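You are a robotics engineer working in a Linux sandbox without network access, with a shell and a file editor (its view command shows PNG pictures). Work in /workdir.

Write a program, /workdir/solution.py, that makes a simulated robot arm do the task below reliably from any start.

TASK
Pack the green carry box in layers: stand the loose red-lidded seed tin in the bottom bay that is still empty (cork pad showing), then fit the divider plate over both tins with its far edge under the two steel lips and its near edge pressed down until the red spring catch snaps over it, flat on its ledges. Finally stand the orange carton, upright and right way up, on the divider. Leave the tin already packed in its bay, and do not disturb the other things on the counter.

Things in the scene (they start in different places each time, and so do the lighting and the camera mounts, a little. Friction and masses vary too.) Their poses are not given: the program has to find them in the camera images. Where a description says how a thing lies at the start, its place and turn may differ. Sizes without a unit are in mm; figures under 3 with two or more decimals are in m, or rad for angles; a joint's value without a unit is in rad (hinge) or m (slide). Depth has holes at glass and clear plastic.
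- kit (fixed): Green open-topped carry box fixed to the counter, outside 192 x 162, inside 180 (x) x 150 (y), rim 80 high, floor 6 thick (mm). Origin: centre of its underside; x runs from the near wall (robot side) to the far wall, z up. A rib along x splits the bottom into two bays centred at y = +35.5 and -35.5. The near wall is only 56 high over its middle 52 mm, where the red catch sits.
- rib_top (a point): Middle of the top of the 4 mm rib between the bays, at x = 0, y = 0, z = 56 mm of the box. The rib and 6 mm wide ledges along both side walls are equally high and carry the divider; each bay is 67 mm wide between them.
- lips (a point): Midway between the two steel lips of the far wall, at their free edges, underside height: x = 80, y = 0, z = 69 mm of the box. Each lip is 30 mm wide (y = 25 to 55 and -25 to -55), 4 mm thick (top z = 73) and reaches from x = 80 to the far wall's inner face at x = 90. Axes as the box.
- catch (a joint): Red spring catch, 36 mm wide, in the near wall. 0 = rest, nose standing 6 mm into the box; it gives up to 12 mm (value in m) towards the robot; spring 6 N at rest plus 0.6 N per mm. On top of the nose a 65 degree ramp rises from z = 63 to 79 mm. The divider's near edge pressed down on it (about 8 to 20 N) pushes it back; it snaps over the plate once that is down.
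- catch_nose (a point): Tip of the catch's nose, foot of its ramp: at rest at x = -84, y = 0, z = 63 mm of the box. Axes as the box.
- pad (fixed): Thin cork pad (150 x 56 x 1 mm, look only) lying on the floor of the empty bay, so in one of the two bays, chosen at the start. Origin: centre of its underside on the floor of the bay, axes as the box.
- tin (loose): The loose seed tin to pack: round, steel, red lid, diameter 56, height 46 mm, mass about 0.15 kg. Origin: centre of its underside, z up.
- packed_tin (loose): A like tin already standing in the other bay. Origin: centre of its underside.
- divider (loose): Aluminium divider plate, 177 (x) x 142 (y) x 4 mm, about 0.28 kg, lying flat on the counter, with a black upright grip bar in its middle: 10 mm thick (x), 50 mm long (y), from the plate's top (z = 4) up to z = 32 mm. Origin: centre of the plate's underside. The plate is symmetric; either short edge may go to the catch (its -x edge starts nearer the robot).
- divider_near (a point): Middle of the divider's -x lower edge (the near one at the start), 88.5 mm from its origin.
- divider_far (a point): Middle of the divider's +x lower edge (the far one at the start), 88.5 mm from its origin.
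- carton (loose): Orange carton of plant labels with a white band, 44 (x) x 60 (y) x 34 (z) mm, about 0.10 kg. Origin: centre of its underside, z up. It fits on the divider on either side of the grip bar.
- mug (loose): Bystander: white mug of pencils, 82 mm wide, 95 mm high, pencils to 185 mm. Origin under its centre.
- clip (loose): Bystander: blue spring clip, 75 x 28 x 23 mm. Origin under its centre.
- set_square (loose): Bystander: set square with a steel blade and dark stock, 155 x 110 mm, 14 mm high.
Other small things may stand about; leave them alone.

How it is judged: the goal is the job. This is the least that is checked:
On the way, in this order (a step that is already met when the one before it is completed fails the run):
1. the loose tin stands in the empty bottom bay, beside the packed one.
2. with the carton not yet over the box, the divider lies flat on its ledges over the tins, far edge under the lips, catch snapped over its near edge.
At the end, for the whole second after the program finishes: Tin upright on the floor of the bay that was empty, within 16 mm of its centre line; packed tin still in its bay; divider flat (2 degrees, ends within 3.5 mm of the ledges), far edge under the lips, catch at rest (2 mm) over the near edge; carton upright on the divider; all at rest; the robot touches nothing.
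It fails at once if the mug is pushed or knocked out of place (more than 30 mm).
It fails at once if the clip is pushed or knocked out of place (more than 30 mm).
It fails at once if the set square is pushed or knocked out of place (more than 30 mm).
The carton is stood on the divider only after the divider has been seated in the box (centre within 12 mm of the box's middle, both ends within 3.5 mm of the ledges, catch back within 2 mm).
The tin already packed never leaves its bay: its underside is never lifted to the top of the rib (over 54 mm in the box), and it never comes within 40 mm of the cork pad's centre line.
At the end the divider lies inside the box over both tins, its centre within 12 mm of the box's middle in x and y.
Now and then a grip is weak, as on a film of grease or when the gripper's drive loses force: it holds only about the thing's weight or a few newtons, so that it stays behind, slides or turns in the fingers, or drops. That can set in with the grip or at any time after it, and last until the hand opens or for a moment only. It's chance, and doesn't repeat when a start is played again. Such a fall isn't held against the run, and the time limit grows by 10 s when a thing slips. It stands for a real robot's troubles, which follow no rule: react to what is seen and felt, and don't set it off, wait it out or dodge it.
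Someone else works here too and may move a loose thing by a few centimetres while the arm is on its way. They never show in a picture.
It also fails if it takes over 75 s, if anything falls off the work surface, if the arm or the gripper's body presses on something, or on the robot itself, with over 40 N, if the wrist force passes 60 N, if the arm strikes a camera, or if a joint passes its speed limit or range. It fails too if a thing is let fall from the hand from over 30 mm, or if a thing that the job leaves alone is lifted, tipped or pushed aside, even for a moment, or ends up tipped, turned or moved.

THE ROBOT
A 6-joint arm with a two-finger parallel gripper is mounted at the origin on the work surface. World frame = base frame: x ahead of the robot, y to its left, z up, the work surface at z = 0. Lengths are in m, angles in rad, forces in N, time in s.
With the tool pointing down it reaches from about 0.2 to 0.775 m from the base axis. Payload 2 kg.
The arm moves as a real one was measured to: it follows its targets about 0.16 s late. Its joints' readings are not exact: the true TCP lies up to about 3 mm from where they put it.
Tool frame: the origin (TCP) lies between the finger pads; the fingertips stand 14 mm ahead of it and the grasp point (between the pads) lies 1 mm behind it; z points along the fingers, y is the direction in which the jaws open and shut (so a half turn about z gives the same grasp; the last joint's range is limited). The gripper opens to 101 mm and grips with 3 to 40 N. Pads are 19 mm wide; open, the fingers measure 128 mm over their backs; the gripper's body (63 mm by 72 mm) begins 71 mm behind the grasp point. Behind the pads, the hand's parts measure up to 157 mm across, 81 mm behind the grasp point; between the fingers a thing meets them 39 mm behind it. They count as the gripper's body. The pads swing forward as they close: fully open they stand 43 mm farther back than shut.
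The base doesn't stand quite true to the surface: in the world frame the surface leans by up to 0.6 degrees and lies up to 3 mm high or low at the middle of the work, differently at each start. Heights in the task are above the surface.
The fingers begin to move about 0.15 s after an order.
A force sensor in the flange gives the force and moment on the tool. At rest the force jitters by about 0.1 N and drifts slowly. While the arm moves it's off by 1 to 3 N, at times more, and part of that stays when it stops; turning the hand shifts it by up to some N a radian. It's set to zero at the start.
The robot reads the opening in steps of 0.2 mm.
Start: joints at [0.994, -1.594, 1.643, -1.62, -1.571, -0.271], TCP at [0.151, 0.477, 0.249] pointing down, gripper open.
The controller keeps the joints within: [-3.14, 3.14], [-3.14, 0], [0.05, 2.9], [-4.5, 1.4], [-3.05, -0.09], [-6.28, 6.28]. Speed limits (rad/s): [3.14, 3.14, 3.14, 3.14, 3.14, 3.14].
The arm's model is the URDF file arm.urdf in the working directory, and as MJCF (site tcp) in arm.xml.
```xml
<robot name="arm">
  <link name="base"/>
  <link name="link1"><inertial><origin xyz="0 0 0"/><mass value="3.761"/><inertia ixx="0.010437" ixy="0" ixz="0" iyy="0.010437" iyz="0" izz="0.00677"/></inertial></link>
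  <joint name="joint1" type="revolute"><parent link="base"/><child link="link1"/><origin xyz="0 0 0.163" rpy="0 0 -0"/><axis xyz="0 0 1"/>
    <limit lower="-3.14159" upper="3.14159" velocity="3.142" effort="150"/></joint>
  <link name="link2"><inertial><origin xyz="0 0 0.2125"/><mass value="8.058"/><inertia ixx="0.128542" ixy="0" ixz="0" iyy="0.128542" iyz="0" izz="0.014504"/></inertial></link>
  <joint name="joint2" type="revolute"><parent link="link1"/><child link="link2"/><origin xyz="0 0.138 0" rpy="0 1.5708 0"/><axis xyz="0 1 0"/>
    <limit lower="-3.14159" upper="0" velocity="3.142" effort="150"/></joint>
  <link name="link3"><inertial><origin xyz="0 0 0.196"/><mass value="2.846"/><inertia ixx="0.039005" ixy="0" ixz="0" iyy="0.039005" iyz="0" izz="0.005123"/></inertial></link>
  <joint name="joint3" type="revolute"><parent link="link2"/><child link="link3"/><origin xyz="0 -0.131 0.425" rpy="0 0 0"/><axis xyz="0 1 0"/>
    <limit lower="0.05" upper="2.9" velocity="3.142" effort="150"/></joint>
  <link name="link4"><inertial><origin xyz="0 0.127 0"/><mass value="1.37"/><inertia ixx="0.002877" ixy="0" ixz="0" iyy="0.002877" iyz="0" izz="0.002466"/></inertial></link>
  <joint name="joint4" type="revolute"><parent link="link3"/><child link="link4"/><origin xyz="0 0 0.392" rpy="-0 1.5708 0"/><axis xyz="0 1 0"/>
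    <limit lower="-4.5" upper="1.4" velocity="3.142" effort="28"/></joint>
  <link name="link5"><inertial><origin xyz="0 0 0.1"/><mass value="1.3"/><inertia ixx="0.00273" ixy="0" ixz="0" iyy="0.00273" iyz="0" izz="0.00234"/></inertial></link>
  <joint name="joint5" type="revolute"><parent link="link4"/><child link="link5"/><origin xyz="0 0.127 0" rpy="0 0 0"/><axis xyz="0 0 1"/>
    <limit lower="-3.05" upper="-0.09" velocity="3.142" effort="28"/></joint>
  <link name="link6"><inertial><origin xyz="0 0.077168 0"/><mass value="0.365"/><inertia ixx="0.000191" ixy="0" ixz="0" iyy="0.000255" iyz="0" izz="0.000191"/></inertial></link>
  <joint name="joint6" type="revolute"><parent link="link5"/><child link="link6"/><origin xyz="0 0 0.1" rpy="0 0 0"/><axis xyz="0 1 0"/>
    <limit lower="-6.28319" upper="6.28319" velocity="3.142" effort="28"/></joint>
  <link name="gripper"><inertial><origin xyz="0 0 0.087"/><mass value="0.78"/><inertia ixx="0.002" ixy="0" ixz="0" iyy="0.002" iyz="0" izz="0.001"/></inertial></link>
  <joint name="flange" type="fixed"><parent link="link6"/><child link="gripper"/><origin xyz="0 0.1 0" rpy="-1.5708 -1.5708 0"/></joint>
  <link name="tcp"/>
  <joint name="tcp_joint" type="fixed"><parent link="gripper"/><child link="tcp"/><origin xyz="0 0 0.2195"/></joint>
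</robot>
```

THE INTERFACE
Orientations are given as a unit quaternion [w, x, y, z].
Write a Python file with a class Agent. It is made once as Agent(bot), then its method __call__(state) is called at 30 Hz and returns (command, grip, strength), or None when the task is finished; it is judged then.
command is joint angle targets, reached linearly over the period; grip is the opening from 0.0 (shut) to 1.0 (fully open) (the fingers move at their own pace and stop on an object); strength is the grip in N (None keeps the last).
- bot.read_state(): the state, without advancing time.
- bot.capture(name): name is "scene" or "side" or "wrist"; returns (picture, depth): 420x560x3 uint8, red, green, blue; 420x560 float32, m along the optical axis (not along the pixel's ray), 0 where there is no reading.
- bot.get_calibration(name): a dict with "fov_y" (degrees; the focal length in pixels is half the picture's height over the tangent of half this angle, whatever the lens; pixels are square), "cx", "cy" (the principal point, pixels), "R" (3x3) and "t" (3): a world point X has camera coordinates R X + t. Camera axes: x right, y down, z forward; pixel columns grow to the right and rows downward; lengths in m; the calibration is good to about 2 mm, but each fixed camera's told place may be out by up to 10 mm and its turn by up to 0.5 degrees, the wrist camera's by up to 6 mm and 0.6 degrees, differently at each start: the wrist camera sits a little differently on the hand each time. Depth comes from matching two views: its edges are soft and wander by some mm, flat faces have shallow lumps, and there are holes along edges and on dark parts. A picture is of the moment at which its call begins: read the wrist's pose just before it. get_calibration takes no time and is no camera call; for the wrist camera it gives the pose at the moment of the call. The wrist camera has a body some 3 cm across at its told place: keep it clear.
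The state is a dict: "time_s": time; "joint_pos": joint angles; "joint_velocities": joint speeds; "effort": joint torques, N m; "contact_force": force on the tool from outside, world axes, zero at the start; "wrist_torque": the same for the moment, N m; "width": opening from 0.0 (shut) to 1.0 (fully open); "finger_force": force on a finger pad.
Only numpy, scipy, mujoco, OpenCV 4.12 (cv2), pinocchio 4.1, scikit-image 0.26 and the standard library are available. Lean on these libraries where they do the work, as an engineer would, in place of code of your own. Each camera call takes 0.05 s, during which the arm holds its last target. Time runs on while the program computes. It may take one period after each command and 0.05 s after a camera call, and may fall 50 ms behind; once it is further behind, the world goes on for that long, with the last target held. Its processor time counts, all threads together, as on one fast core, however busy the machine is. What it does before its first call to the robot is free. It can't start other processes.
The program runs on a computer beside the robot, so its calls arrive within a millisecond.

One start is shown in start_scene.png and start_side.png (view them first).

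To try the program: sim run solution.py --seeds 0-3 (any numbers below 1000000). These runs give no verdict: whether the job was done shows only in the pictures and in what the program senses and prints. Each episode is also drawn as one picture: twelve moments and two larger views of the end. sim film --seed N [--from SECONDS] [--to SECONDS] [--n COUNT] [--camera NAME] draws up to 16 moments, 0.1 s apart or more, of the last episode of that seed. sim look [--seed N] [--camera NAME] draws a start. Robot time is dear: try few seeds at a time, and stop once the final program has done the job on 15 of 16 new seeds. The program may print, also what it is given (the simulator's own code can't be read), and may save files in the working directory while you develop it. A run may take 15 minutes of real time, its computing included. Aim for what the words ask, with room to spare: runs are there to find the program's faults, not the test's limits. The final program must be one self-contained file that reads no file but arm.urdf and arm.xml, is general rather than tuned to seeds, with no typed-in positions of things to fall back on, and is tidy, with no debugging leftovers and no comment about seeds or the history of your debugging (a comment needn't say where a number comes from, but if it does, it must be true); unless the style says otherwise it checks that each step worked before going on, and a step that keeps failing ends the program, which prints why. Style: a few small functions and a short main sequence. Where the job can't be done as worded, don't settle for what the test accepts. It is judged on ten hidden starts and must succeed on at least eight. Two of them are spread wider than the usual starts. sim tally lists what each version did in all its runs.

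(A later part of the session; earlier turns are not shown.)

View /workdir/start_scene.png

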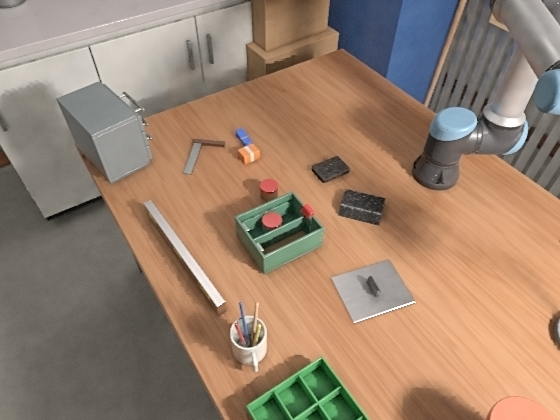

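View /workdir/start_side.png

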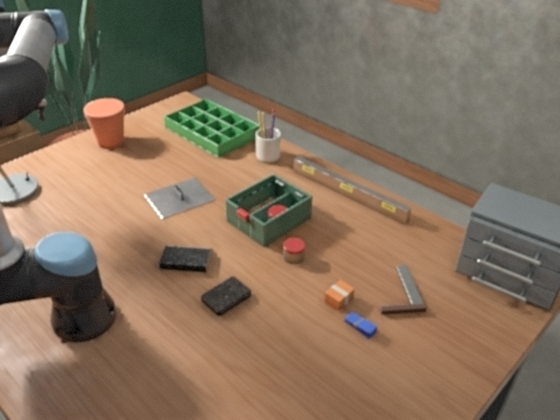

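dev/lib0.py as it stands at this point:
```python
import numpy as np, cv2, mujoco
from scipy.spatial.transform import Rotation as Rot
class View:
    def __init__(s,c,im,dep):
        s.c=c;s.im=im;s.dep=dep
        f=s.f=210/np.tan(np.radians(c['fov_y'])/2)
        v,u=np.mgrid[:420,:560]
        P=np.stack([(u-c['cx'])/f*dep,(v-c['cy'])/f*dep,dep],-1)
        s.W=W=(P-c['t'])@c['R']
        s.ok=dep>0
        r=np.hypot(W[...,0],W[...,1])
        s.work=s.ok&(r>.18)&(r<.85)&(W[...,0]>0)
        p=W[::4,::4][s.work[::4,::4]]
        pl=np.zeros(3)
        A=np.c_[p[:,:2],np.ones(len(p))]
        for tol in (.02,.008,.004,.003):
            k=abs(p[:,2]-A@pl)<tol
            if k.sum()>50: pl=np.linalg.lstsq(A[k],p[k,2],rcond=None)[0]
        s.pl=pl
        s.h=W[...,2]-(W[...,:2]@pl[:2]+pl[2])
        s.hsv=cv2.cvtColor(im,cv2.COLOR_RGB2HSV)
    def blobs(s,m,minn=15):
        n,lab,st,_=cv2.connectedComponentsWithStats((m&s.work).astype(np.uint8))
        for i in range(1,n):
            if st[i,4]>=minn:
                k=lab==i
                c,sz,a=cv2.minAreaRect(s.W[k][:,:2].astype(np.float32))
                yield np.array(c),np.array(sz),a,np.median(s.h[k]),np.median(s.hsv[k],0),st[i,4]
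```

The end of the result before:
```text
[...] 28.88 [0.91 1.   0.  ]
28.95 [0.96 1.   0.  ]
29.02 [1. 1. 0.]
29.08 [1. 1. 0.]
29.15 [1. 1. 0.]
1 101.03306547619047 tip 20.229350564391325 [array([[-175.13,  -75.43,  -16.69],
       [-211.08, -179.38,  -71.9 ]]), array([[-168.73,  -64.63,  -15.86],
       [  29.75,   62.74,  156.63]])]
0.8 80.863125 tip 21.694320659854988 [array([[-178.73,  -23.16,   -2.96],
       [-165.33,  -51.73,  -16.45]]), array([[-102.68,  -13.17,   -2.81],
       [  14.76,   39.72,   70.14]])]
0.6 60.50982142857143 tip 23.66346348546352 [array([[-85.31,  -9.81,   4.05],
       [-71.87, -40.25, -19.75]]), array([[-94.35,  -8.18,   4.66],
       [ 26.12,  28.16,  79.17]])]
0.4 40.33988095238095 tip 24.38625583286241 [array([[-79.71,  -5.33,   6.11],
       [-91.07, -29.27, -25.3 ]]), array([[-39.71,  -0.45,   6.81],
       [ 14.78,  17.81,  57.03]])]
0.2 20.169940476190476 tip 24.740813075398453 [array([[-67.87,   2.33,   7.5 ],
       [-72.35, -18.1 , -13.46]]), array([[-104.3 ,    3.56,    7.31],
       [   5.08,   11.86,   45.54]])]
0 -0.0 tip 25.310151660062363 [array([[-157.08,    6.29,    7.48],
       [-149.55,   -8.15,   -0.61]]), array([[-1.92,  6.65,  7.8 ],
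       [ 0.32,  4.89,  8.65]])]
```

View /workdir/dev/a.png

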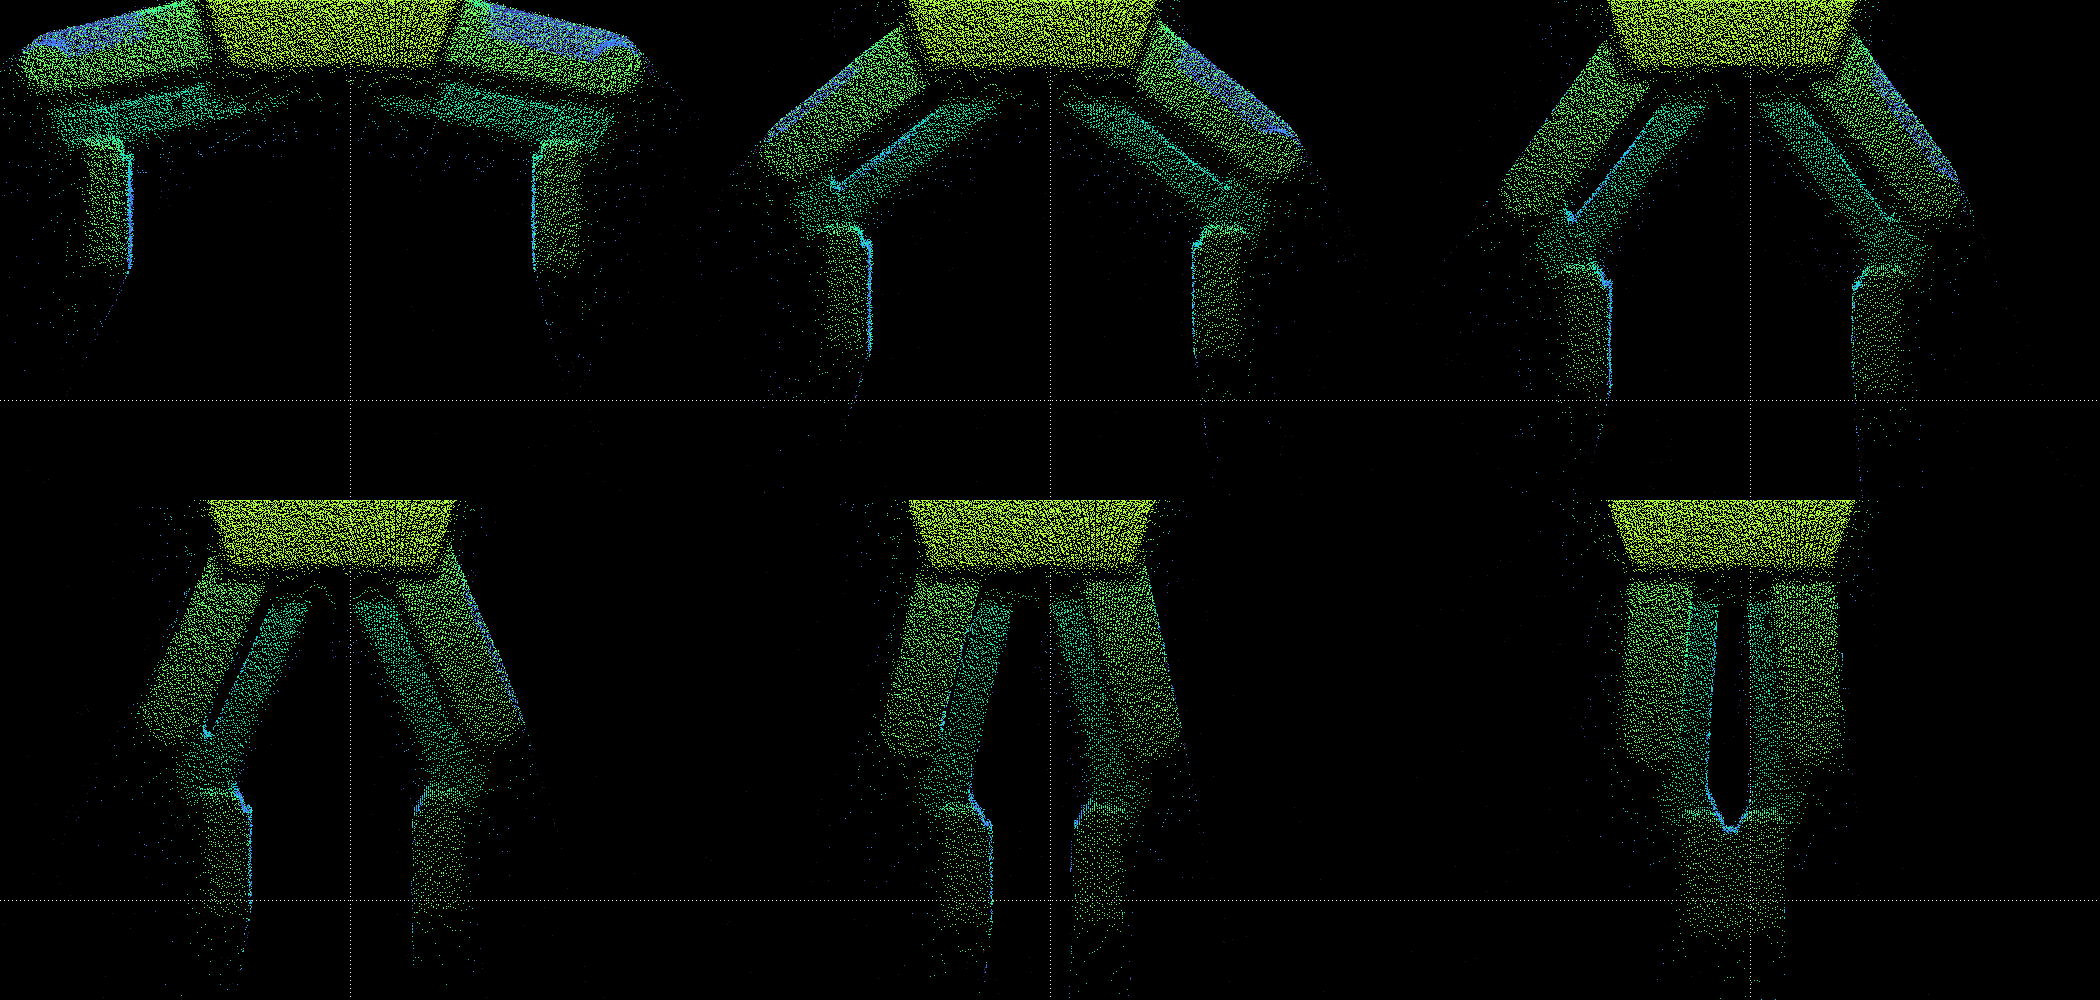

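```bash
cd /workdir && cat > dev/v4.py <<'EOF'
import pickle,sys;sys.path.insert(0,'dev')
from lib0 import *
np.set_printoptions(precision=2,suppress=True,linewidth=200)
o,log=pickle.load(open('dev/probe1.pkl','rb'))
m=mujoco.MjModel.from_xml_path('arm.xml');d=mujoco.MjData(m)
for k in ['div20','div12','box25','box15','tin15','car15','g1.0','touch']:
    vv,st=o[k];v=View(*vv);c=vv[0]
    d.qpos[:]=st['joint_pos'];mujoco.mj_kinematics(m,d);p=d.site_xpos[0];R=d.site_xmat[0].reshape(3,3)
    T=((v.W-p)@R)[v.ok]*1000
    print(k,'mount',R.T@(-c['R'].T@c['t']-p)*1000, 'table in tool z',(p[2]-(p[:2]@v.pl[:2]+v.pl[2]))*1000)
    if k=='touch':
        continue
    for s in(-1,1):
        F=T[(abs(T[:,0])<20)&(abs(s*T[:,1]-56)<16)&(T[:,2]>-52)&(T[:,2]<-20)]
        x=np.percentile(F[:,0],75)
        front=F[abs(F[:,0]-x)<1.5]; inner=F[(F[:,0]<x-3)&(F[:,2]<np.percentile(front[:,2],90))]
        print('   ',len(front),len(inner),'x',np.median(front[:,0]).round(2),'yin',np.median(inner[:,1]).round(2),'ymid',np.median(front[:,1]).round(2),'z',np.percentile(front[:,2],[95,99,100]))
vv,st=o['box25'];cv2.imwrite('dev/a.png',cv2.resize(vv[1][240:340,90:420,::-1],None,fx=4,fy=4,interpolation=cv2.INTER_CUBIC))
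v=View(*o['box15'][0])
cv2.imwrite('dev/b.png',cv2.resize(v.im[90:310,130:430,::-1],None,fx=4,fy=4,interpolation=cv2.INTER_CUBIC))
EOF
python dev/v4.py
```

View /workdir/dev/b.png

```text
div20 mount [  86.5    11.29 -159.71] table in tool z 198.4799435303582
    599 515 x 6.96 yin -55.03 ymid -59.4 z [-34.51 -33.28 -32.06]
    572 274 x 7.35 yin 45.87 ymid 51.39 z [-34.78 -32.49 -31.7 ]
div12 mount [  86.5    11.3  -159.71] table in tool z 118.34914057062342
    607 528 x 7.06 yin -55.05 ymid -59.6 z [-34.28 -32.89 -31.32]
    578 266 x 7.43 yin 45.87 ymid 51.54 z [-34.43 -32.95 -31.45]
box25 mount [  86.49   11.29 -159.72] table in tool z 249.3601519499472
    598 513 x 7.0 yin -54.97 ymid -59.54 z [-34.38 -32.88 -31.28]
    571 275 x 7.38 yin 45.95 ymid 51.78 z [-34.73 -33.38 -31.48]
box15 mount [  86.49   11.29 -159.73] table in tool z 149.30993973572566
    598 533 x 6.99 yin -55.01 ymid -59.62 z [-34.67 -32.53 -31.8 ]
    577 275 x 7.27 yin 45.91 ymid 51.44 z [-34.75 -32.   -30.99]
tin15 mount [  86.51   11.29 -159.69] table in tool z 148.8343747598952
    603 529 x 7.02 yin -54.9 ymid -59.48 z [-34.59 -33.23 -31.63]
    576 275 x 7.44 yin 45.94 ymid 51.58 z [-34.5  -32.97 -30.37]
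car15 mount [  86.49   11.29 -159.74] table in tool z 147.10974684143528
    582 519 x 7.05 yin -54.96 ymid -59.66 z [-34.44 -33.11 -31.78]
    575 271 x 7.36 yin 45.88 ymid 51.48 z [-34.99 -33.41 -31.45]
g1.0 mount [  86.5    11.29 -159.72] table in tool z 148.1222058428641
    611 520 x 7.01 yin -54.96 ymid -59.49 z [-34.24 -32.6  -30.84]
    579 278 x 7.36 yin 45.88 ymid 51.5 z [-34.32 -32.58 -31.83]
touch mount [  86.5    11.29 -159.72] table in tool z 12.461129489758498
```

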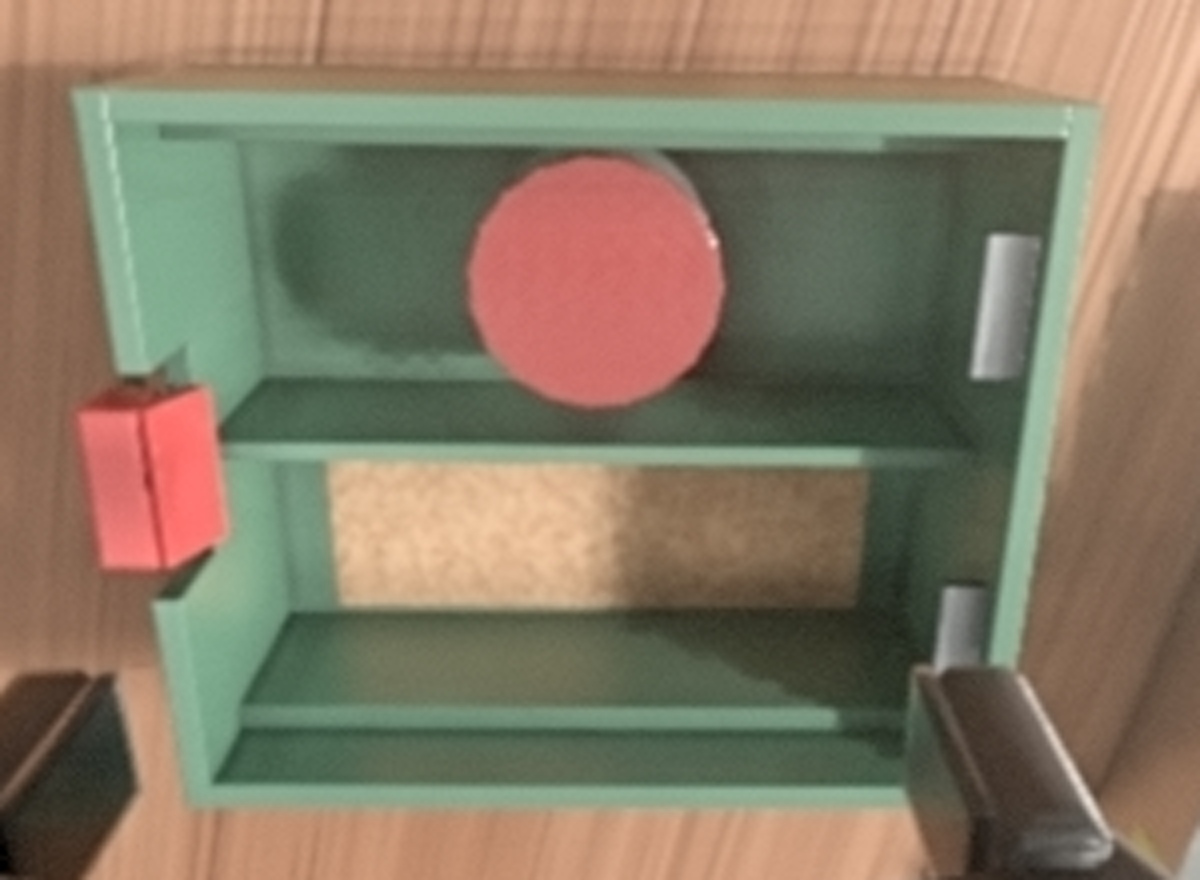

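```bash
cd /workdir && cat > solution.py <<'EOF'
"""Pack the carry box: tin into the empty bay, divider over the tins, carton on top.

The fixed cameras say roughly where a thing is. The wrist camera measures it before the
grasp, in the hand and after it is put down. Lengths are in mm and poses are 4x4 matrices;
a loose thing's pose is that of its top face. Whatever moves the arm is a generator that
yields once per control period.
"""
from collections import namedtuple

import cv2
import mujoco
import numpy as np
from numpy.linalg import inv, norm
from scipy import ndimage
from scipy.optimize import least_squares
from scipy.spatial.transform import Rotation

RATE = 30
TRIES = 4
FULL_OPENING, FINGERTIP, LINK = 101, 14, 55
GRIP_FORCE = 25
FLOOR, LEDGE, RIM, BAY_Y, FAR_WALL, LIP_EDGE = 6, 56, 80, 35.5, 90, 80

# grips: (turn of the jaws from the long side in degrees, width held)
# reach: how far the fingertips go below the top face
Thing = namedtuple("Thing", "name colour size corner height grips reach")
TIN = Thing("tin", "red", (56, 56), 28, 46, [(a, 56) for a in range(0, 360, 15)], 32)
DIVIDER = Thing("divider", "grey", (177, 142), 0, 4, [(0, 10), (180, 10)], -4)
CARTON = Thing("carton", "orange", (60, 44), 0, 34, [(0, 60), (90, 44), (180, 60), (270, 44)], 27)
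BOX = Thing("box", "green", (192, 162), 0, RIM, [], 0)


class Setback(Exception):
    """A step went wrong and may be tried again."""


# ---------------------------------------------------------------- geometry

def pose(x=0, y=0, z=0, roll=0, pitch=0, yaw=0):
    """A pose from mm and degrees."""
    result = np.eye(4)
    result[:3, :3] = Rotation.from_euler("xyz", [roll, pitch, yaw], degrees=True).as_matrix()
    result[:3, 3] = x, y, z
    return result


JAWS_ALONG_X = pose(roll=180, yaw=90)


def local(frame, points):
    return (points - frame[:3, 3]) @ frame[:3, :3]


def heading(vector):
    return np.degrees(np.arctan2(vector[1], vector[0]))


def tilt(frame):
    return np.degrees(np.arccos(min(abs(frame[2, 2]), 1)))


def difference(start, goal):
    """The shift and the rotation vector that lead from one pose to another."""
    return goal[:3, 3] - start[:3, 3], Rotation.from_matrix(goal[:3, :3] @ start[:3, :3].T).as_rotvec()


def outline_distance(xy, size, corner=0):
    """Signed distance of points from a centred rectangle with rounded corners."""
    beyond = np.abs(xy) - np.divide(size, 2) + corner
    return norm(np.maximum(beyond, 0), axis=-1) + np.minimum(beyond.max(axis=-1), 0) - corner


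def fit_plane(points, tolerance):
    """A frame on the plane that holds most of the points, z upward."""
    points = points[::1 + len(points) // 2000]
    a, b, c = points[np.random.default_rng(0).integers(len(points), size=(3, 60))]
    normals = np.cross(b - a, c - a)
    areas = norm(normals, axis=1)
    close = np.abs(points @ normals.T - (a * normals).sum(axis=1)) < tolerance * areas
    inliers = close[:, close.sum(axis=0).argmax()]
    for _ in range(3):
        centre = points[inliers].mean(axis=0)
        normal = np.linalg.eigh(np.cov(points[inliers].T))[1][:, 0]
        inliers = np.abs((points - centre) @ normal) < tolerance
    frame = pose(*centre)
    frame[:3, :3] = Rotation.align_vectors(normal * np.sign(normal[2]), [0, 0, 1])[0].as_matrix()
    return frame


def bounding_rectangle(points):
    """The planar pose (x along the long side) of the least rectangle around points."""
    centre, (a, b), angle = cv2.minAreaRect(points[:, :2].astype(np.float32))
    return pose(*centre, yaw=angle + 90 * (b > a))


def fit_outline(points, guess, size, corner=0):
    """Slide and turn a pose in its plane until its outline lies on the points; also the share that does."""
    start = local(guess, points)

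    def misfit(p):
        return outline_distance(local(pose(p[0], p[1], yaw=p[2]), start)[:, :2], size, corner)

    p = np.zeros(3)
    for scale in (8, 2):
        p = least_squares(lambda p: np.r_[misfit(p), 0.1 * p[2]], p, loss="cauchy", f_scale=scale, max_nfev=15).x
    return guess @ pose(p[0], p[1], yaw=p[2]), np.mean(np.abs(misfit(p)) < 4)


# ---------------------------------------------------------------- vision

def told_pose(calibration):
    extrinsic = np.eye(4)
    extrinsic[:3, :3], extrinsic[:3, 3] = calibration["R"], 1000 * np.asarray(calibration["t"])
    return inv(extrinsic)


class View:
    """One picture as world points, with their height above the counter and their colour."""

    def __init__(self, rgb, depth, calibration, camera, hand):
        focal = depth.shape[0] / 2 / np.tan(np.radians(calibration["fov_y"]) / 2)
        v, u = np.indices(depth.shape)
        rays = np.dstack([(u - calibration["cx"]) / focal, (v - calibration["cy"]) / focal, np.ones(u.shape)])
        self.eye, self.rays, self.hand = camera[:3, 3], rays @ camera[:3, :3].T, hand
        self.points = self.eye + self.rays * (1000 * depth[..., None])
        self.has_depth = depth > 0
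        x, y, z = np.moveaxis(self.points, -1, 0)
        radius = np.hypot(x, y)
        self.valid = self.has_depth & (x > 0) & (radius > 170) & (radius < 900) & (z < hand[2, 3] + 45)
        counter = self.points[self.valid & (np.abs(z) < 20)]
        self.counter = fit_plane(counter, 1 + 3 * np.median(depth) ** 2) if len(counter) > 100 else np.eye(4)
        self.height = (self.points - self.counter[:3, 3]) @ self.counter[:3, 2]
        hue, sat, val = cv2.split(cv2.cvtColor(rgb, cv2.COLOR_RGB2HSV))
        self.red = self.valid & ((hue < 6) | (hue > 168)) & (sat > 70) & (val > 60) & (self.height > 15)
        self.orange = self.valid & (hue >= 6) & (hue < 20) & (sat > 125) & (val > 130) & (self.height > 20)
        self.green = self.valid & (hue > 40) & (hue < 100) & (sat > 40) & (self.height > 50)
        self.grey = self.valid & (sat < 45) & (val > 90) & (self.height > 2.5 - 4 * depth ** 2)

    def near(self, point, radius):
        return np.hypot(self.points[..., 0] - point[0], self.points[..., 1] - point[1]) < radius

    def coloured(self, thing, ignore=()):
        """Pixels of the thing's colour, less the red ones around the points to ignore."""
        mask = getattr(self, thing.colour).copy()
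        for point in ignore:
            mask[self.red] &= norm(self.points[self.red] - point, axis=1) > 33
        return mask

    def obstacles(self):
        raised = self.valid & (self.height > 7) & (self.height < 220) & (self.points[..., 2] < self.hand[2, 3] - 20)
        return self.points[ndimage.binary_erosion(raised | ~self.has_depth) & raised]


def spot(view, thing, ignore=()):
    """The rough place of the patch that best matches a thing's colour and size, or None."""
    mask = view.coloured(thing, ignore)
    points, heights = view.points[mask], view.height[mask]
    cells = (points[:, :2] // 8 + [0, 120]).astype(int)
    grid = np.zeros((120, 240), bool)
    grid[tuple(cells.T)] = True
    labels = ndimage.label(ndimage.binary_dilation(grid, np.ones((2, 2))), np.ones((3, 3)))[0][tuple(cells.T)]
    best, best_error = None, 0.6
    for label in np.flatnonzero(np.bincount(labels) > 30):
        patch = points[labels == label]
        frame = bounding_rectangle(patch)
        low, high = np.percentile(local(frame, patch), [2, 98], axis=0)
        error = np.abs((high - low)[:2] / thing.size - 1).sum()
        error += min(abs(np.percentile(heights[labels == label], 80) - thing.height) / 100, 0.2)
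        if error < best_error:
            best, best_error = (frame @ [*(low + high)[:2] / 2, high[2], 1])[:3], error
    return best


def measure(view, thing, around, ignore=()):
    """The pose of a thing's top face from a close view, or None."""
    seeds = view.coloured(thing, ignore) & view.near(around, 70)
    if seeds.sum() < 200:
        return None
    plane = fit_plane(view.points[seeds], 1)
    flat = view.valid & ~view.green & (np.abs((view.points - plane[:3, 3]) @ plane[:3, 2]) < 1.6)
    flat = cv2.morphologyEx(flat.astype(np.uint8), cv2.MORPH_CLOSE, np.ones((3, 3)))
    labels = ndimage.label(cv2.morphologyEx(flat, cv2.MORPH_OPEN, np.ones((5, 5))))[0]
    votes = np.bincount(labels[seeds], minlength=2)[1:]
    if votes.max() < 150:
        return None
    face = (labels == 1 + votes.argmax()).astype(np.uint8)
    u, v = cv2.findContours(face, cv2.RETR_EXTERNAL, cv2.CHAIN_APPROX_NONE)[0][0][:, 0].T
    rays = view.rays[v, u]
    edge = view.eye + rays * ((plane[:3, 3] - view.eye) @ plane[:3, 2] / (rays @ plane[:3, 2]))[:, None]
    top, share = fit_outline(edge, plane @ bounding_rectangle(local(plane, edge)), thing.size, thing.corner)
    covered = cv2.contourArea(local(top, edge)[:, :2].astype(np.float32)) / np.prod(thing.size)
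    return top if share > 0.55 and covered > 0.5 else None


def measure_box(view, guess):
    """The box's pose from its rim, or None."""
    rim = view.points[view.green & (np.abs(view.height - RIM) < 2.5) & view.near(guess[:3, 3], 160)]
    if len(rim) < 300:
        return None
    x, y, _ = local(view.counter, guess[:3, 3])
    box, share = fit_outline(rim[::3], view.counter @ pose(x, y, yaw=heading(guess[:3, 0])), np.subtract(BOX.size, 6))
    return box if share > 0.8 else None


def catch_place(view, box):
    """The middle of the catch's top along the box's x, or nan if it is hidden."""
    x, y, z = local(box, view.points[view.red]).T
    top = (np.abs(x + 95) < 25) & (np.abs(y) < 14) & (z > 76)
    return np.median(x[top]) if top.sum() > 20 else np.nan


def mount_correction(view):
    """The wrist camera's error in the tool frame, from where it sees the two open fingers."""
    points = local(view.hand, view.points[view.has_depth])
    seen = []
    for side in (-1, 1):
        finger = points[(np.abs(points - [0, 56 * side, -36]) < [20, 16, 16]).all(axis=1)]
        x = np.percentile(finger[:, 0], 75)
        flank, pad = finger[np.abs(finger[:, 0] - x) < 1.5], finger[finger[:, 0] < x - 3]
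        end = np.percentile(flank[:, 2], 95)
        seen.append([np.median(flank[:, 0]), np.median(pad[pad[:, 2] < end, 1]), end])
    flank_end = [7.2, 0, -33]
    return pose(*flank_end, yaw=90 - heading(np.subtract(seen[1], seen[0]))) @ pose(*-np.mean(seen, axis=0))


# ---------------------------------------------------------------- arm

def fingertip(opening):
    """How far the fingertips stand ahead of the TCP; they swing back as the jaws open."""
    return FINGERTIP - LINK + np.sqrt(LINK ** 2 - (3.2 + opening / 2) ** 2)


class Arm:
    def __init__(self, bot):
        self.model = mujoco.MjModel.from_xml_path("arm.xml")
        self.data = mujoco.MjData(self.model)
        self.bot, self.state = bot, bot.read_state()
        self.joints = np.array(self.state["joint_pos"])
        self.target = self.forward(self.joints)
        self.mount = inv(self.target) @ told_pose(bot.get_calibration("wrist"))
        self.opening = FULL_OPENING
        self.held = None
        self.held_width = self.picked_at = None
        self.obstacles = self.view("scene").obstacles()

    @property
    def width(self):
        return self.state["width"] * FULL_OPENING

    def forward(self, joints):
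        self.data.qpos[:] = joints
        mujoco.mj_kinematics(self.model, self.data)
        hand = np.eye(4)
        hand[:3, :3], hand[:3, 3] = self.data.site_xmat[0].reshape(3, 3), 1000 * self.data.site_xpos[0]
        return hand

    def solve(self, goal):
        """Joint angles for a pose, continuing from the present ones; None if there are none."""
        joints, jacobian = self.joints.copy(), np.zeros((6, 6))
        for _ in range(60):
            shift, turn = difference(self.forward(joints), goal)
            if norm(shift) < 0.01 and norm(turn) < 1e-5:
                low, high = self.model.jnt_range.T
                return joints if ((joints > low + 0.05) & (joints < high - 0.05)).all() else None
            mujoco.mj_comPos(self.model, self.data)
            mujoco.mj_jacSite(self.model, self.data, jacobian[:3], jacobian[3:], 0)
            step = np.linalg.lstsq(jacobian, np.r_[shift / 1000, turn], rcond=1e-3)[0]
            joints += step / max(1, np.abs(step).max() / 0.3)
        return None

    def aim(self, goal):
        joints = self.solve(goal)
        if joints is None or np.abs(joints - self.joints).max() * RATE > 2.9:
            raise Setback("the hand cannot follow its path")
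        self.joints, self.target = joints, goal

    def glide(self, goal, fractions, force):
        """Follow a straight line; on meeting the force, stay where the hand is and return True."""
        start, rest = self.target, self.state["contact_force"]
        shift, turn = difference(start, goal)
        for fraction in fractions:
            point = pose(*start[:3, 3] + fraction * shift)
            point[:3, :3] = Rotation.from_rotvec(fraction * turn).as_matrix() @ start[:3, :3]
            self.aim(point)
            yield
            if self.held and self.width < self.held_width - 6:
                lost, self.held = self.held, None
                raise Setback(f"the {lost.name} slipped out of the fingers")
            if norm(self.state["contact_force"] - rest) > force:
                self.joints = np.array(self.state["joint_pos"])
                self.target = self.forward(self.joints)
                return True
        return False

    def move(self, goal, speed=330):
        """A smooth move that expects no contact."""
        joints = self.solve(goal)
        if joints is None:
            raise Setback("a pose is out of reach")
        distance = norm(difference(self.target, goal)[0])
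        seconds = max(distance / speed, np.sqrt(distance / 500), np.abs(joints - self.joints).max() / 1.25, 0.1)
        t = np.linspace(0, 1, int(seconds * RATE) + 2)[1:]
        if (yield from self.glide(goal, t ** 3 * (10 - 15 * t + 6 * t ** 2), 25)):
            raise Setback("the hand met something")

    def feel(self, goal, force=4, speed=8):
        """Creep towards a pose until contact; True if there was any."""
        yield from self.settle()
        steps = int(norm(difference(self.target, goal)[0]) / speed * RATE) + 1
        return (yield from self.glide(goal, np.minimum(np.arange(1, steps + 6) / steps, 1), force))

    def settle(self):
        for _ in range(RATE // 2):
            if norm(difference(self.forward(self.state["joint_pos"]), self.target)[0]) < 0.3:
                return
            yield

    def travel(self, goal, radius=100, hang=FINGERTIP, speed=330):
        """Go to a pose over whatever stands on the way; the load hangs below the TCP within a radius."""
        start, shift = self.target[:3, 3], difference(self.target, goal)[0]
        offsets = self.obstacles[:, :2] - start[:2]
        along = np.clip(offsets @ shift[:2] / max(shift[:2] @ shift[:2], 1), 0, 1)
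        tops = self.obstacles[norm(offsets - np.outer(along, shift[:2]), axis=1) < radius, 2]
        level = tops.max(initial=0) + 15 + hang
        if start[2] < level:
            yield from self.move(pose(z=level - start[2]) @ self.target, speed)
        if goal[2, 3] < level:
            yield from self.move(pose(z=level - goal[2, 3]) @ goal, speed)
        yield from self.move(goal, speed)

    def jaws(self, opening):
        """Set the opening and wait until the fingers stand still."""
        self.opening, widths = opening, []
        while len(widths) < 2 * RATE and abs(self.width - opening) > 1.5 and (len(widths) < 10 or np.ptp(widths[-4:]) > 0.3):
            yield
            widths.append(self.width)

    def view(self, name):
        hand = self.forward(self.bot.read_state()["joint_pos"])
        calibration = self.bot.get_calibration(name)
        camera = hand @ self.mount if name == "wrist" else told_pose(calibration)
        return View(*self.bot.capture(name), calibration, camera, hand)

    def look(self):
        yield from self.settle()
        return self.view("wrist")

    def clearance(self, hand, opening, obstacles):
        """The least gap between obstacles and the fingers, their links and the camera, coming down to a pose."""
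        points, tip = local(hand, obstacles), fingertip(opening)
        parts = [((0, 0), (20, opening + 27), tip), ((0, 0), (36, opening + 58), tip - 42),
                 (self.mount[:2, 3], (40, 40), self.mount[2, 3] + 25)]
        return min(outline_distance(points[points[:, 2] < end, :2] - centre, size).min(initial=100)
                   for centre, size, end in parts)

    def choose(self, options, obstacles):
        """The index of the (pose, opening) that has room enough and needs the least turning."""
        def cost(hand, opening):
            joints = self.solve(hand)
            if joints is None:
                return np.inf
            room = self.clearance(hand, opening, obstacles)
            return abs(joints[5] - self.joints[5]) + 2 * max(abs(joints[5]) - 4, 0) - min(room, 15)
        return int(np.argmin([cost(*option) for option in options]))


# ---------------------------------------------------------------- handling

def find(arm, thing, ignore=()):
    """The rough place of a thing, and the view that shows it."""
    for camera in ("scene", "side", "wrist"):
        view = arm.view(camera)
        place = spot(view, thing, ignore)
        if place is not None:
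            return place, view
    raise Setback(f"no camera shows the {thing.name}")


def plan_grasp(arm, view, thing, top):
    """The best (pose, opening, width held) for a thing whose top face is known."""
    points = view.obstacles()[::3]
    others = points[outline_distance(local(top, points)[:, :2], thing.size, thing.corner) > 4]
    grasps = [(top @ pose(z=fingertip(width) - thing.reach, yaw=turn) @ JAWS_ALONG_X, width + 20, width)
              for turn, width in thing.grips]
    hand, opening, width = grasps[arm.choose([grasp[:2] for grasp in grasps], others)]
    if arm.clearance(hand, opening, others) < 0:
        raise Setback(f"there is no room for the fingers beside the {thing.name}")
    return hand, opening, width


def grasp(arm, thing, ignore=()):
    """Close the fingers on a thing, following it if it is moved meanwhile; return its pose."""
    place, _ = find(arm, thing, ignore)
    yield from arm.travel(pose(*place + [0, 0, 110], yaw=heading(arm.target[:3, 1])) @ JAWS_ALONG_X)
    planned = None
    for _ in range(4):
        view = yield from arm.look()
        top = measure(view, thing, place, ignore)
        if top is None or tilt(top) > 35:
            raise Setback(f"the {thing.name} is not lying as expected")
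        place = top[:3, 3]
        hand, opening, width = plan_grasp(arm, view, thing, top)
        if planned is not None and norm(place - planned) < 4:
            break
        planned, arm.opening = place, opening
        yield from arm.move(hand @ pose(z=-50))
    else:
        raise Setback(f"the {thing.name} keeps moving")
    yield from arm.move(hand, 70)
    yield from arm.settle()
    yield from arm.jaws(0)
    if abs(arm.width - width) > 5:
        raise Setback(f"the fingers missed the {thing.name}")
    arm.held, arm.held_width, arm.picked_at = thing, arm.width, hand
    return top


def look_in_hand(arm, ignore=()):
    """The held thing's pose in the tool frame, its x axis along the jaws."""
    thing = arm.held
    view = yield from arm.look()
    below_tips = local(view.hand, view.points)[..., 2] - fingertip(arm.held_width)
    view.valid &= below_tips < 45
    setattr(view, thing.colour, getattr(view, thing.colour) & view.valid & (below_tips > -thing.reach - 20))
    top = measure(view, thing, view.hand[:3, 3], ignore)
    if top is None:
        raise Setback(f"the {thing.name} is not seen in the hand")
    grip = inv(view.hand) @ top
    if tilt(grip) > 15:
        raise Setback(f"the {thing.name} has turned in the fingers")
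    jaws = heading(grip[1, :3])
    return grip @ pose(yaw=jaws if thing.corner else 90 * round(jaws / 90))


def carry(arm, goal, ignore=()):
    """Bring the held thing to a pose or its half turn; return that turn joined with the grip."""
    thing = arm.held
    yield from arm.move(pose(z=40) @ arm.target, 120)
    grip = yield from look_in_hand(arm, ignore)
    turns = [pose(), pose(yaw=180)]
    turn = turns[arm.choose([(pose(z=-80) @ goal @ turn @ inv(grip), 0) for turn in turns],
                            arm.obstacles[arm.obstacles[:, 2] > RIM + 25])]
    radius = max(norm(thing.size) / 2 + 15, 80)
    yield from arm.travel(goal @ turn @ inv(grip), radius, grip[2, 3] + thing.height, 250)
    return turn @ inv((yield from look_in_hand(arm, ignore)))


def release(arm):
    """Let go and back out."""
    opening = min(arm.width + 16, FULL_OPENING)
    arm.held = None
    yield from arm.jaws(opening)
    yield from arm.move(arm.target @ pose(z=-50))


def stand(arm, thing, base, ignore=()):
    """Pick a thing up and stand it on a base in the box, the jaws along the base's x."""
    yield from grasp(arm, thing, ignore)
    top = base @ pose(z=thing.height)
    to_hand = yield from carry(arm, pose(z=RIM + 20 - base[2, 3]) @ top, ignore)
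    yield from arm.move(top @ pose(z=RIM + 15 - base[2, 3]) @ to_hand)
    yield from arm.move(top @ pose(z=4) @ to_hand, 70)
    yield from arm.feel(top @ pose(z=-3) @ to_hand)
    yield from release(arm)


def recover(arm):
    """Put back whatever is still held, and rise to where the cameras see around the hand."""
    if arm.held:
        try:
            yield from arm.travel(arm.picked_at @ pose(z=-25), 130, 60, 200)
            yield from arm.feel(arm.picked_at, 6, 15)
        except Setback:
            if arm.held:
                raise
    yield from release(arm)
    arm.opening = FULL_OPENING
    x, y, z = arm.target[:3, 3]
    yield from arm.move(pose(x, y, max(z, 220), yaw=heading(arm.target[:3, 1])) @ JAWS_ALONG_X)
    yield from arm.settle()


# ---------------------------------------------------------------- the job

class Job:
    def __init__(self, arm):
        self.arm = arm
        self.box = self.bay = self.catch_rest = self.fixed_reds = None

    def look_into_box(self):
        arm = self.arm
        poses = [self.box @ pose(z=185, yaw=turn) @ JAWS_ALONG_X @ pose(x=-15) for turn in (0, 180)]
        yield from arm.travel(min(poses, key=lambda hand: norm(difference(arm.target, hand)[1])))
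        return (yield from arm.look())

    def survey(self):
        centre, view = find(self.arm, BOX)
        catch = view.points[view.red & (view.height > 62) & view.near(centre, 125) & ~view.near(centre, 75)]
        if len(catch) < 5:
            raise Setback("the catch is not seen")
        self.box = pose(*centre[:2], yaw=heading(centre - np.median(catch, axis=0)))
        view = yield from self.look_into_box()
        self.arm.mount = mount_correction(view) @ self.arm.mount
        view = self.arm.view("wrist")
        box = measure_box(view, self.box)
        if box is None:
            raise Setback("the box's rim is not seen")
        red = local(box, view.points[view.red])
        lid = red[(np.abs(red - [0, 0, FLOOR + TIN.height]) < [90, 70, 3]).all(axis=1)]
        if len(lid) < 200:
            raise Setback("the packed tin is not seen")
        self.box, self.catch_rest = box, catch_place(view, box)
        self.bay = -BAY_Y * np.sign(lid[:, 1].mean())
        self.fixed_reds = [(box @ [*point, 1])[:3] for point in (lid.mean(axis=0), (-97, 0, 72))]

    def pack_tin(self):
        base = self.box @ pose(0, self.bay, FLOOR)
        if not self.tin_packed(self.arm.view("wrist")):
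            yield from stand(self.arm, TIN, base, self.fixed_reds)
        if not self.tin_packed((yield from self.look_into_box())):
            raise Setback("the tin does not stand in its bay")

    def tin_packed(self, view):
        top = measure(view, TIN, self.box @ [0, self.bay, 0, 1], self.fixed_reds)
        if top is None:
            return False
        top = inv(self.box) @ top
        return tilt(top) < 4 and (np.abs(top[:3, 3] - [0, self.bay, FLOOR + TIN.height]) < [70, 10, 3]).all()

    def divider_ends(self, top):
        """The middles of the divider's near and far lower edges in the box's frame."""
        ends = [(inv(self.box) @ top @ [side * DIVIDER.size[0] / 2, 0, -DIVIDER.height, 1])[:3] for side in (-1, 1)]
        return sorted(ends, key=lambda end: end[0])

    def divider_state(self, view):
        """'seated', 'hooked' (under the lips and resting on the catch) or None."""
        top = measure(view, DIVIDER, self.box[:3, 3])
        if top is None:
            return None
        near, far = self.divider_ends(top)
        if far[0] < LIP_EDGE + 3 or abs(far[2] - LEDGE) > 4 or near[2] > RIM - 3 or max(abs(near[1]), abs(far[1])) > 8:
            return None
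        flat = abs(near[2] - LEDGE) < 2 and abs(far[2] - LEDGE) < 2
        return "seated" if flat and abs(catch_place(view, self.box) - self.catch_rest) < 1.5 else "hooked"

    def hook_divider(self):
        """Slide the divider under the lips, far edge low, and leave its near edge on the catch."""
        arm = self.arm

        def edge_at(x, z, slope):
            return self.box @ pose(x, 0, z, pitch=slope) @ pose(-DIVIDER.size[0] / 2, 0, DIVIDER.height)

        near, far = self.divider_ends((yield from grasp(arm, DIVIDER)))
        if LIP_EDGE - 3 < far[0] < FAR_WALL + 3 and LEDGE - 4 < far[2] < LEDGE + 12:
            yield from arm.move(pose(*self.box[:3, :3] @ (near - far) * 0.08) @ arm.target, 30)
        to_hand = yield from carry(arm, edge_at(LIP_EDGE - 7, RIM + 18, 10))
        yield from arm.move(edge_at(LIP_EDGE - 7, RIM + 8, 10) @ to_hand)
        yield from arm.move(edge_at(LIP_EDGE - 7, LEDGE + 3.5, 10) @ to_hand, 40)
        yield from arm.move(edge_at(FAR_WALL - 4, LEDGE + 3.5, 10) @ to_hand, 25)
        yield from arm.feel(edge_at(FAR_WALL + 2, LEDGE + 3.5, 10) @ to_hand, speed=5)
        wall = self.divider_ends(arm.target @ inv(to_hand))[1][0]
        if abs(wall - FAR_WALL) > 3.5:
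            raise Setback("the divider stopped short of the far wall")
        yield from arm.move(edge_at(wall - 0.6, LEDGE + 2.5, 8.5) @ to_hand, 20)
        yield from arm.feel(edge_at(wall - 0.4, LEDGE + 1.5, 5) @ to_hand, speed=10)
        yield from release(arm)

    def press_divider(self):
        """Push the near edge past the catch with the shut fingertips."""
        arm = self.arm
        turn = 180 * (arm.target[:3, 1] @ self.box[:3, 0] < 0)

        def tips_at(z):
            return self.box @ pose(-58, 0, z + FINGERTIP, yaw=turn) @ JAWS_ALONG_X

        arm.opening = 0
        yield from arm.move(tips_at(RIM + 30))
        yield from arm.jaws(0)
        yield from arm.move(tips_at(RIM - 2), 80)
        yield from arm.feel(tips_at(LEDGE + DIVIDER.height + 0.5), force=32, speed=6)
        yield from arm.move(tips_at(RIM + 30))

    def fit_divider(self):
        state = self.divider_state((yield from self.look_into_box()))
        if state is None:
            yield from self.hook_divider()
            state = self.divider_state((yield from self.look_into_box()))
        if state == "hooked":
            yield from self.press_divider()
            state = self.divider_state((yield from self.look_into_box()))
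        if state != "seated":
            raise Setback("the divider is not seated")

    def pack_carton(self):
        base = self.box @ pose(-45, 0, LEDGE + DIVIDER.height, yaw=90)
        if not self.carton_packed(self.arm.view("wrist")):
            yield from stand(self.arm, CARTON, base)
        if not self.carton_packed((yield from self.look_into_box())):
            raise Setback("the carton does not stand on the divider")

    def carton_packed(self, view):
        top = measure(view, CARTON, self.box[:3, 3])
        if top is None:
            return False
        top = inv(self.box) @ top
        return tilt(top) < 4 and (np.abs(top[:3, 3] - [0, 0, LEDGE + DIVIDER.height + CARTON.height]) < [70, 55, 3]).all()

    def attempt(self, step):
        for _ in range(TRIES):
            try:
                return (yield from step())
            except Setback as setback:
                print(f"{self.arm.state['time_s']:.1f} s, {step.__name__}: {setback}")
                yield from recover(self.arm)
        raise Setback(f"{step.__name__} failed {TRIES} times")

    def run(self):
        try:
            for step in (self.survey, self.pack_tin, self.fit_divider, self.pack_carton):
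                yield from self.attempt(step)
            print("Packed: tin in its bay, divider seated, carton on top.")
        except Setback as setback:
            print(f"Giving up: {setback}")


class Agent:
    def __init__(self, bot):
        self.arm = Arm(bot)
        self.steps = Job(self.arm).run()

    def __call__(self, state):
        self.arm.state = state
        try:
            next(self.steps)
        except StopIteration:
            return None
        return self.arm.joints, self.arm.opening / FULL_OPENING, GRIP_FORCE
EOF
cat > dev/off.py <<'EOF'
import pickle,sys,time;sys.path.insert(0,'.')
from solution import *
np.set_printoptions(precision=2,suppress=True,linewidth=200)
o,log=pickle.load(open('dev/probe1.pkl','rb'))
class Bot:
    def __init__(s): s.k='div20'
    def read_state(s): return o[s.k][1]
    def get_calibration(s,n): return o[s.k if n=='wrist' else n][0][0]
    def capture(s,n): return o[s.k if n=='wrist' else n][0][1:]
b=Bot();arm=Arm(b)
def show(T): return None if T is None else (T[:3,3],Rotation.from_matrix(T[:3,:3]).as_euler('xyz',degrees=True))
for n in ('scene','side'):
    t=time.time();v=arm.view(n);print(time.time()-t)
    for th in (BOX,TIN,DIVIDER,CARTON): t=time.time();print(n,th.name,spot(v,th),time.time()-t)
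b.k='box25';c=mount_correction(arm.view('wrist'));print(show(c));arm.mount=c@arm.mount
for k,th,p in [('div20',DIVIDER,(512,310)),('div12',DIVIDER,(512,310)),('div06',DIVIDER,(512,310)),('tin15',TIN,(612,-305)),('tin07',TIN,(612,-305)),('g1.0',TIN,(612,-305)),('car15',CARTON,(365,-405)),('car07',CARTON,(365,-405))]:
    b.k=k;v=arm.view('wrist');t=time.time();print(k,show(measure(v,th,p)),spot(v,th),time.time()-t)
for k in('box25','box15'):
    b.k=k;v=arm.view('wrist');t=time.time();B=measure_box(v,pose(620,-10,yaw=20));print(k,show(B),catch_place(v,B),time.time()-t)
    P=local(B,v.points[v.green]);
    for nm,m,ax in [('far',(P[:,0]>86)&(P[:,0]<93)&(abs(P[:,1])<20)&(P[:,2]<75),0),('near',(P[:,0]<-86)&(P[:,0]>-93)&(abs(P[:,1])<60)&(abs(P[:,1])>30)&(P[:,2]<75),0),('side',(P[:,1]<-72)&(P[:,1]>-78)&(abs(P[:,0])<70)&(P[:,2]<76)&(P[:,2]>60),1),('rim',P[:,2]>77.5,2)]:
        print('  ',nm,np.median(P[m,ax]))
EOF
python dev/off.py
```

```text
0.07311868667602539
scene box [649.31 -30.96  69.87] 0.02146744728088379
scene tin [ 611.   -306.75   38.33] 0.005156993865966797
scene divider [513.9  313.35  11.74] 0.012585878372192383
scene carton [ 364.29 -409.88   27.66] 0.0051615238189697266
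2.339285373687744
side box [642.7  -30.86  65.89] 0.005100727081298828
side tin None 0.0018444061279296875
side divider [508.02 304.68  19.6 ] 0.007492780685424805
side carton None 0.0028429031372070312
(array([-0.01,  4.48,  1.55]), array([0.  , 0.  , 0.22]))
div20 (array([504.48, 306.43,   4.  ]), array([-0.45,  0.64,  2.38])) [504.46 307.22  28.9 ] 0.055318355560302734
div12 (array([504.93, 307.08,   3.95]), array([-0.46,  0.68,  2.47])) [504.86 308.09   6.73] 0.05166196823120117
div06 (array([505.04, 307.68,   3.96]), array([-0.48,  0.72,  2.45])) [504.77 308.79   6.79] 0.05745410919189453
tin15 (array([ 603.66, -304.61,   46.14]), array([  0.5 ,   0.25, 103.39])) [ 603.42 -304.78   47.57] 0.03591489791870117
tin07 (array([ 604.27, -304.13,   46.26]), array([  0.76,   0.26, 103.26])) [ 604.07 -303.61   47.53] 0.025447845458984375
g1.0 (array([ 601.22, -305.08,   44.73]), array([  0.86,   0.07, 119.63])) [ 601.48 -304.78   46.14] 0.03684568405151367
car15 (array([ 356.34, -407.88,   35.5 ]), array([-0.  ,  0.6 , 23.53])) [ 356.38 -405.64   36.7 ] 0.03711104393005371
car07 (array([ 356.87, -407.7 ,   35.65]), array([ 0.15,  0.83, 22.89])) [ 356.96 -406.28   36.9 ] 0.02944159507751465
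box25 (array([637.84, -33.2 ,  -0.82]), array([-0.24,  0.84, 12.92])) -98.2406368135008 0.035706281661987305
   far 88.89882882983947
   near -90.83238333271584
   side -74.9305819025116
   rim 79.4074278350849
box15 (array([637.59, -32.4 ,  -0.78]), array([-0.22,  0.84, 12.67])) -97.36864089583716 0.04078078269958496
   far 89.61334096349631
   near -90.34247224598553
   side -75.27037295072499
   rim 79.73271032628196
```

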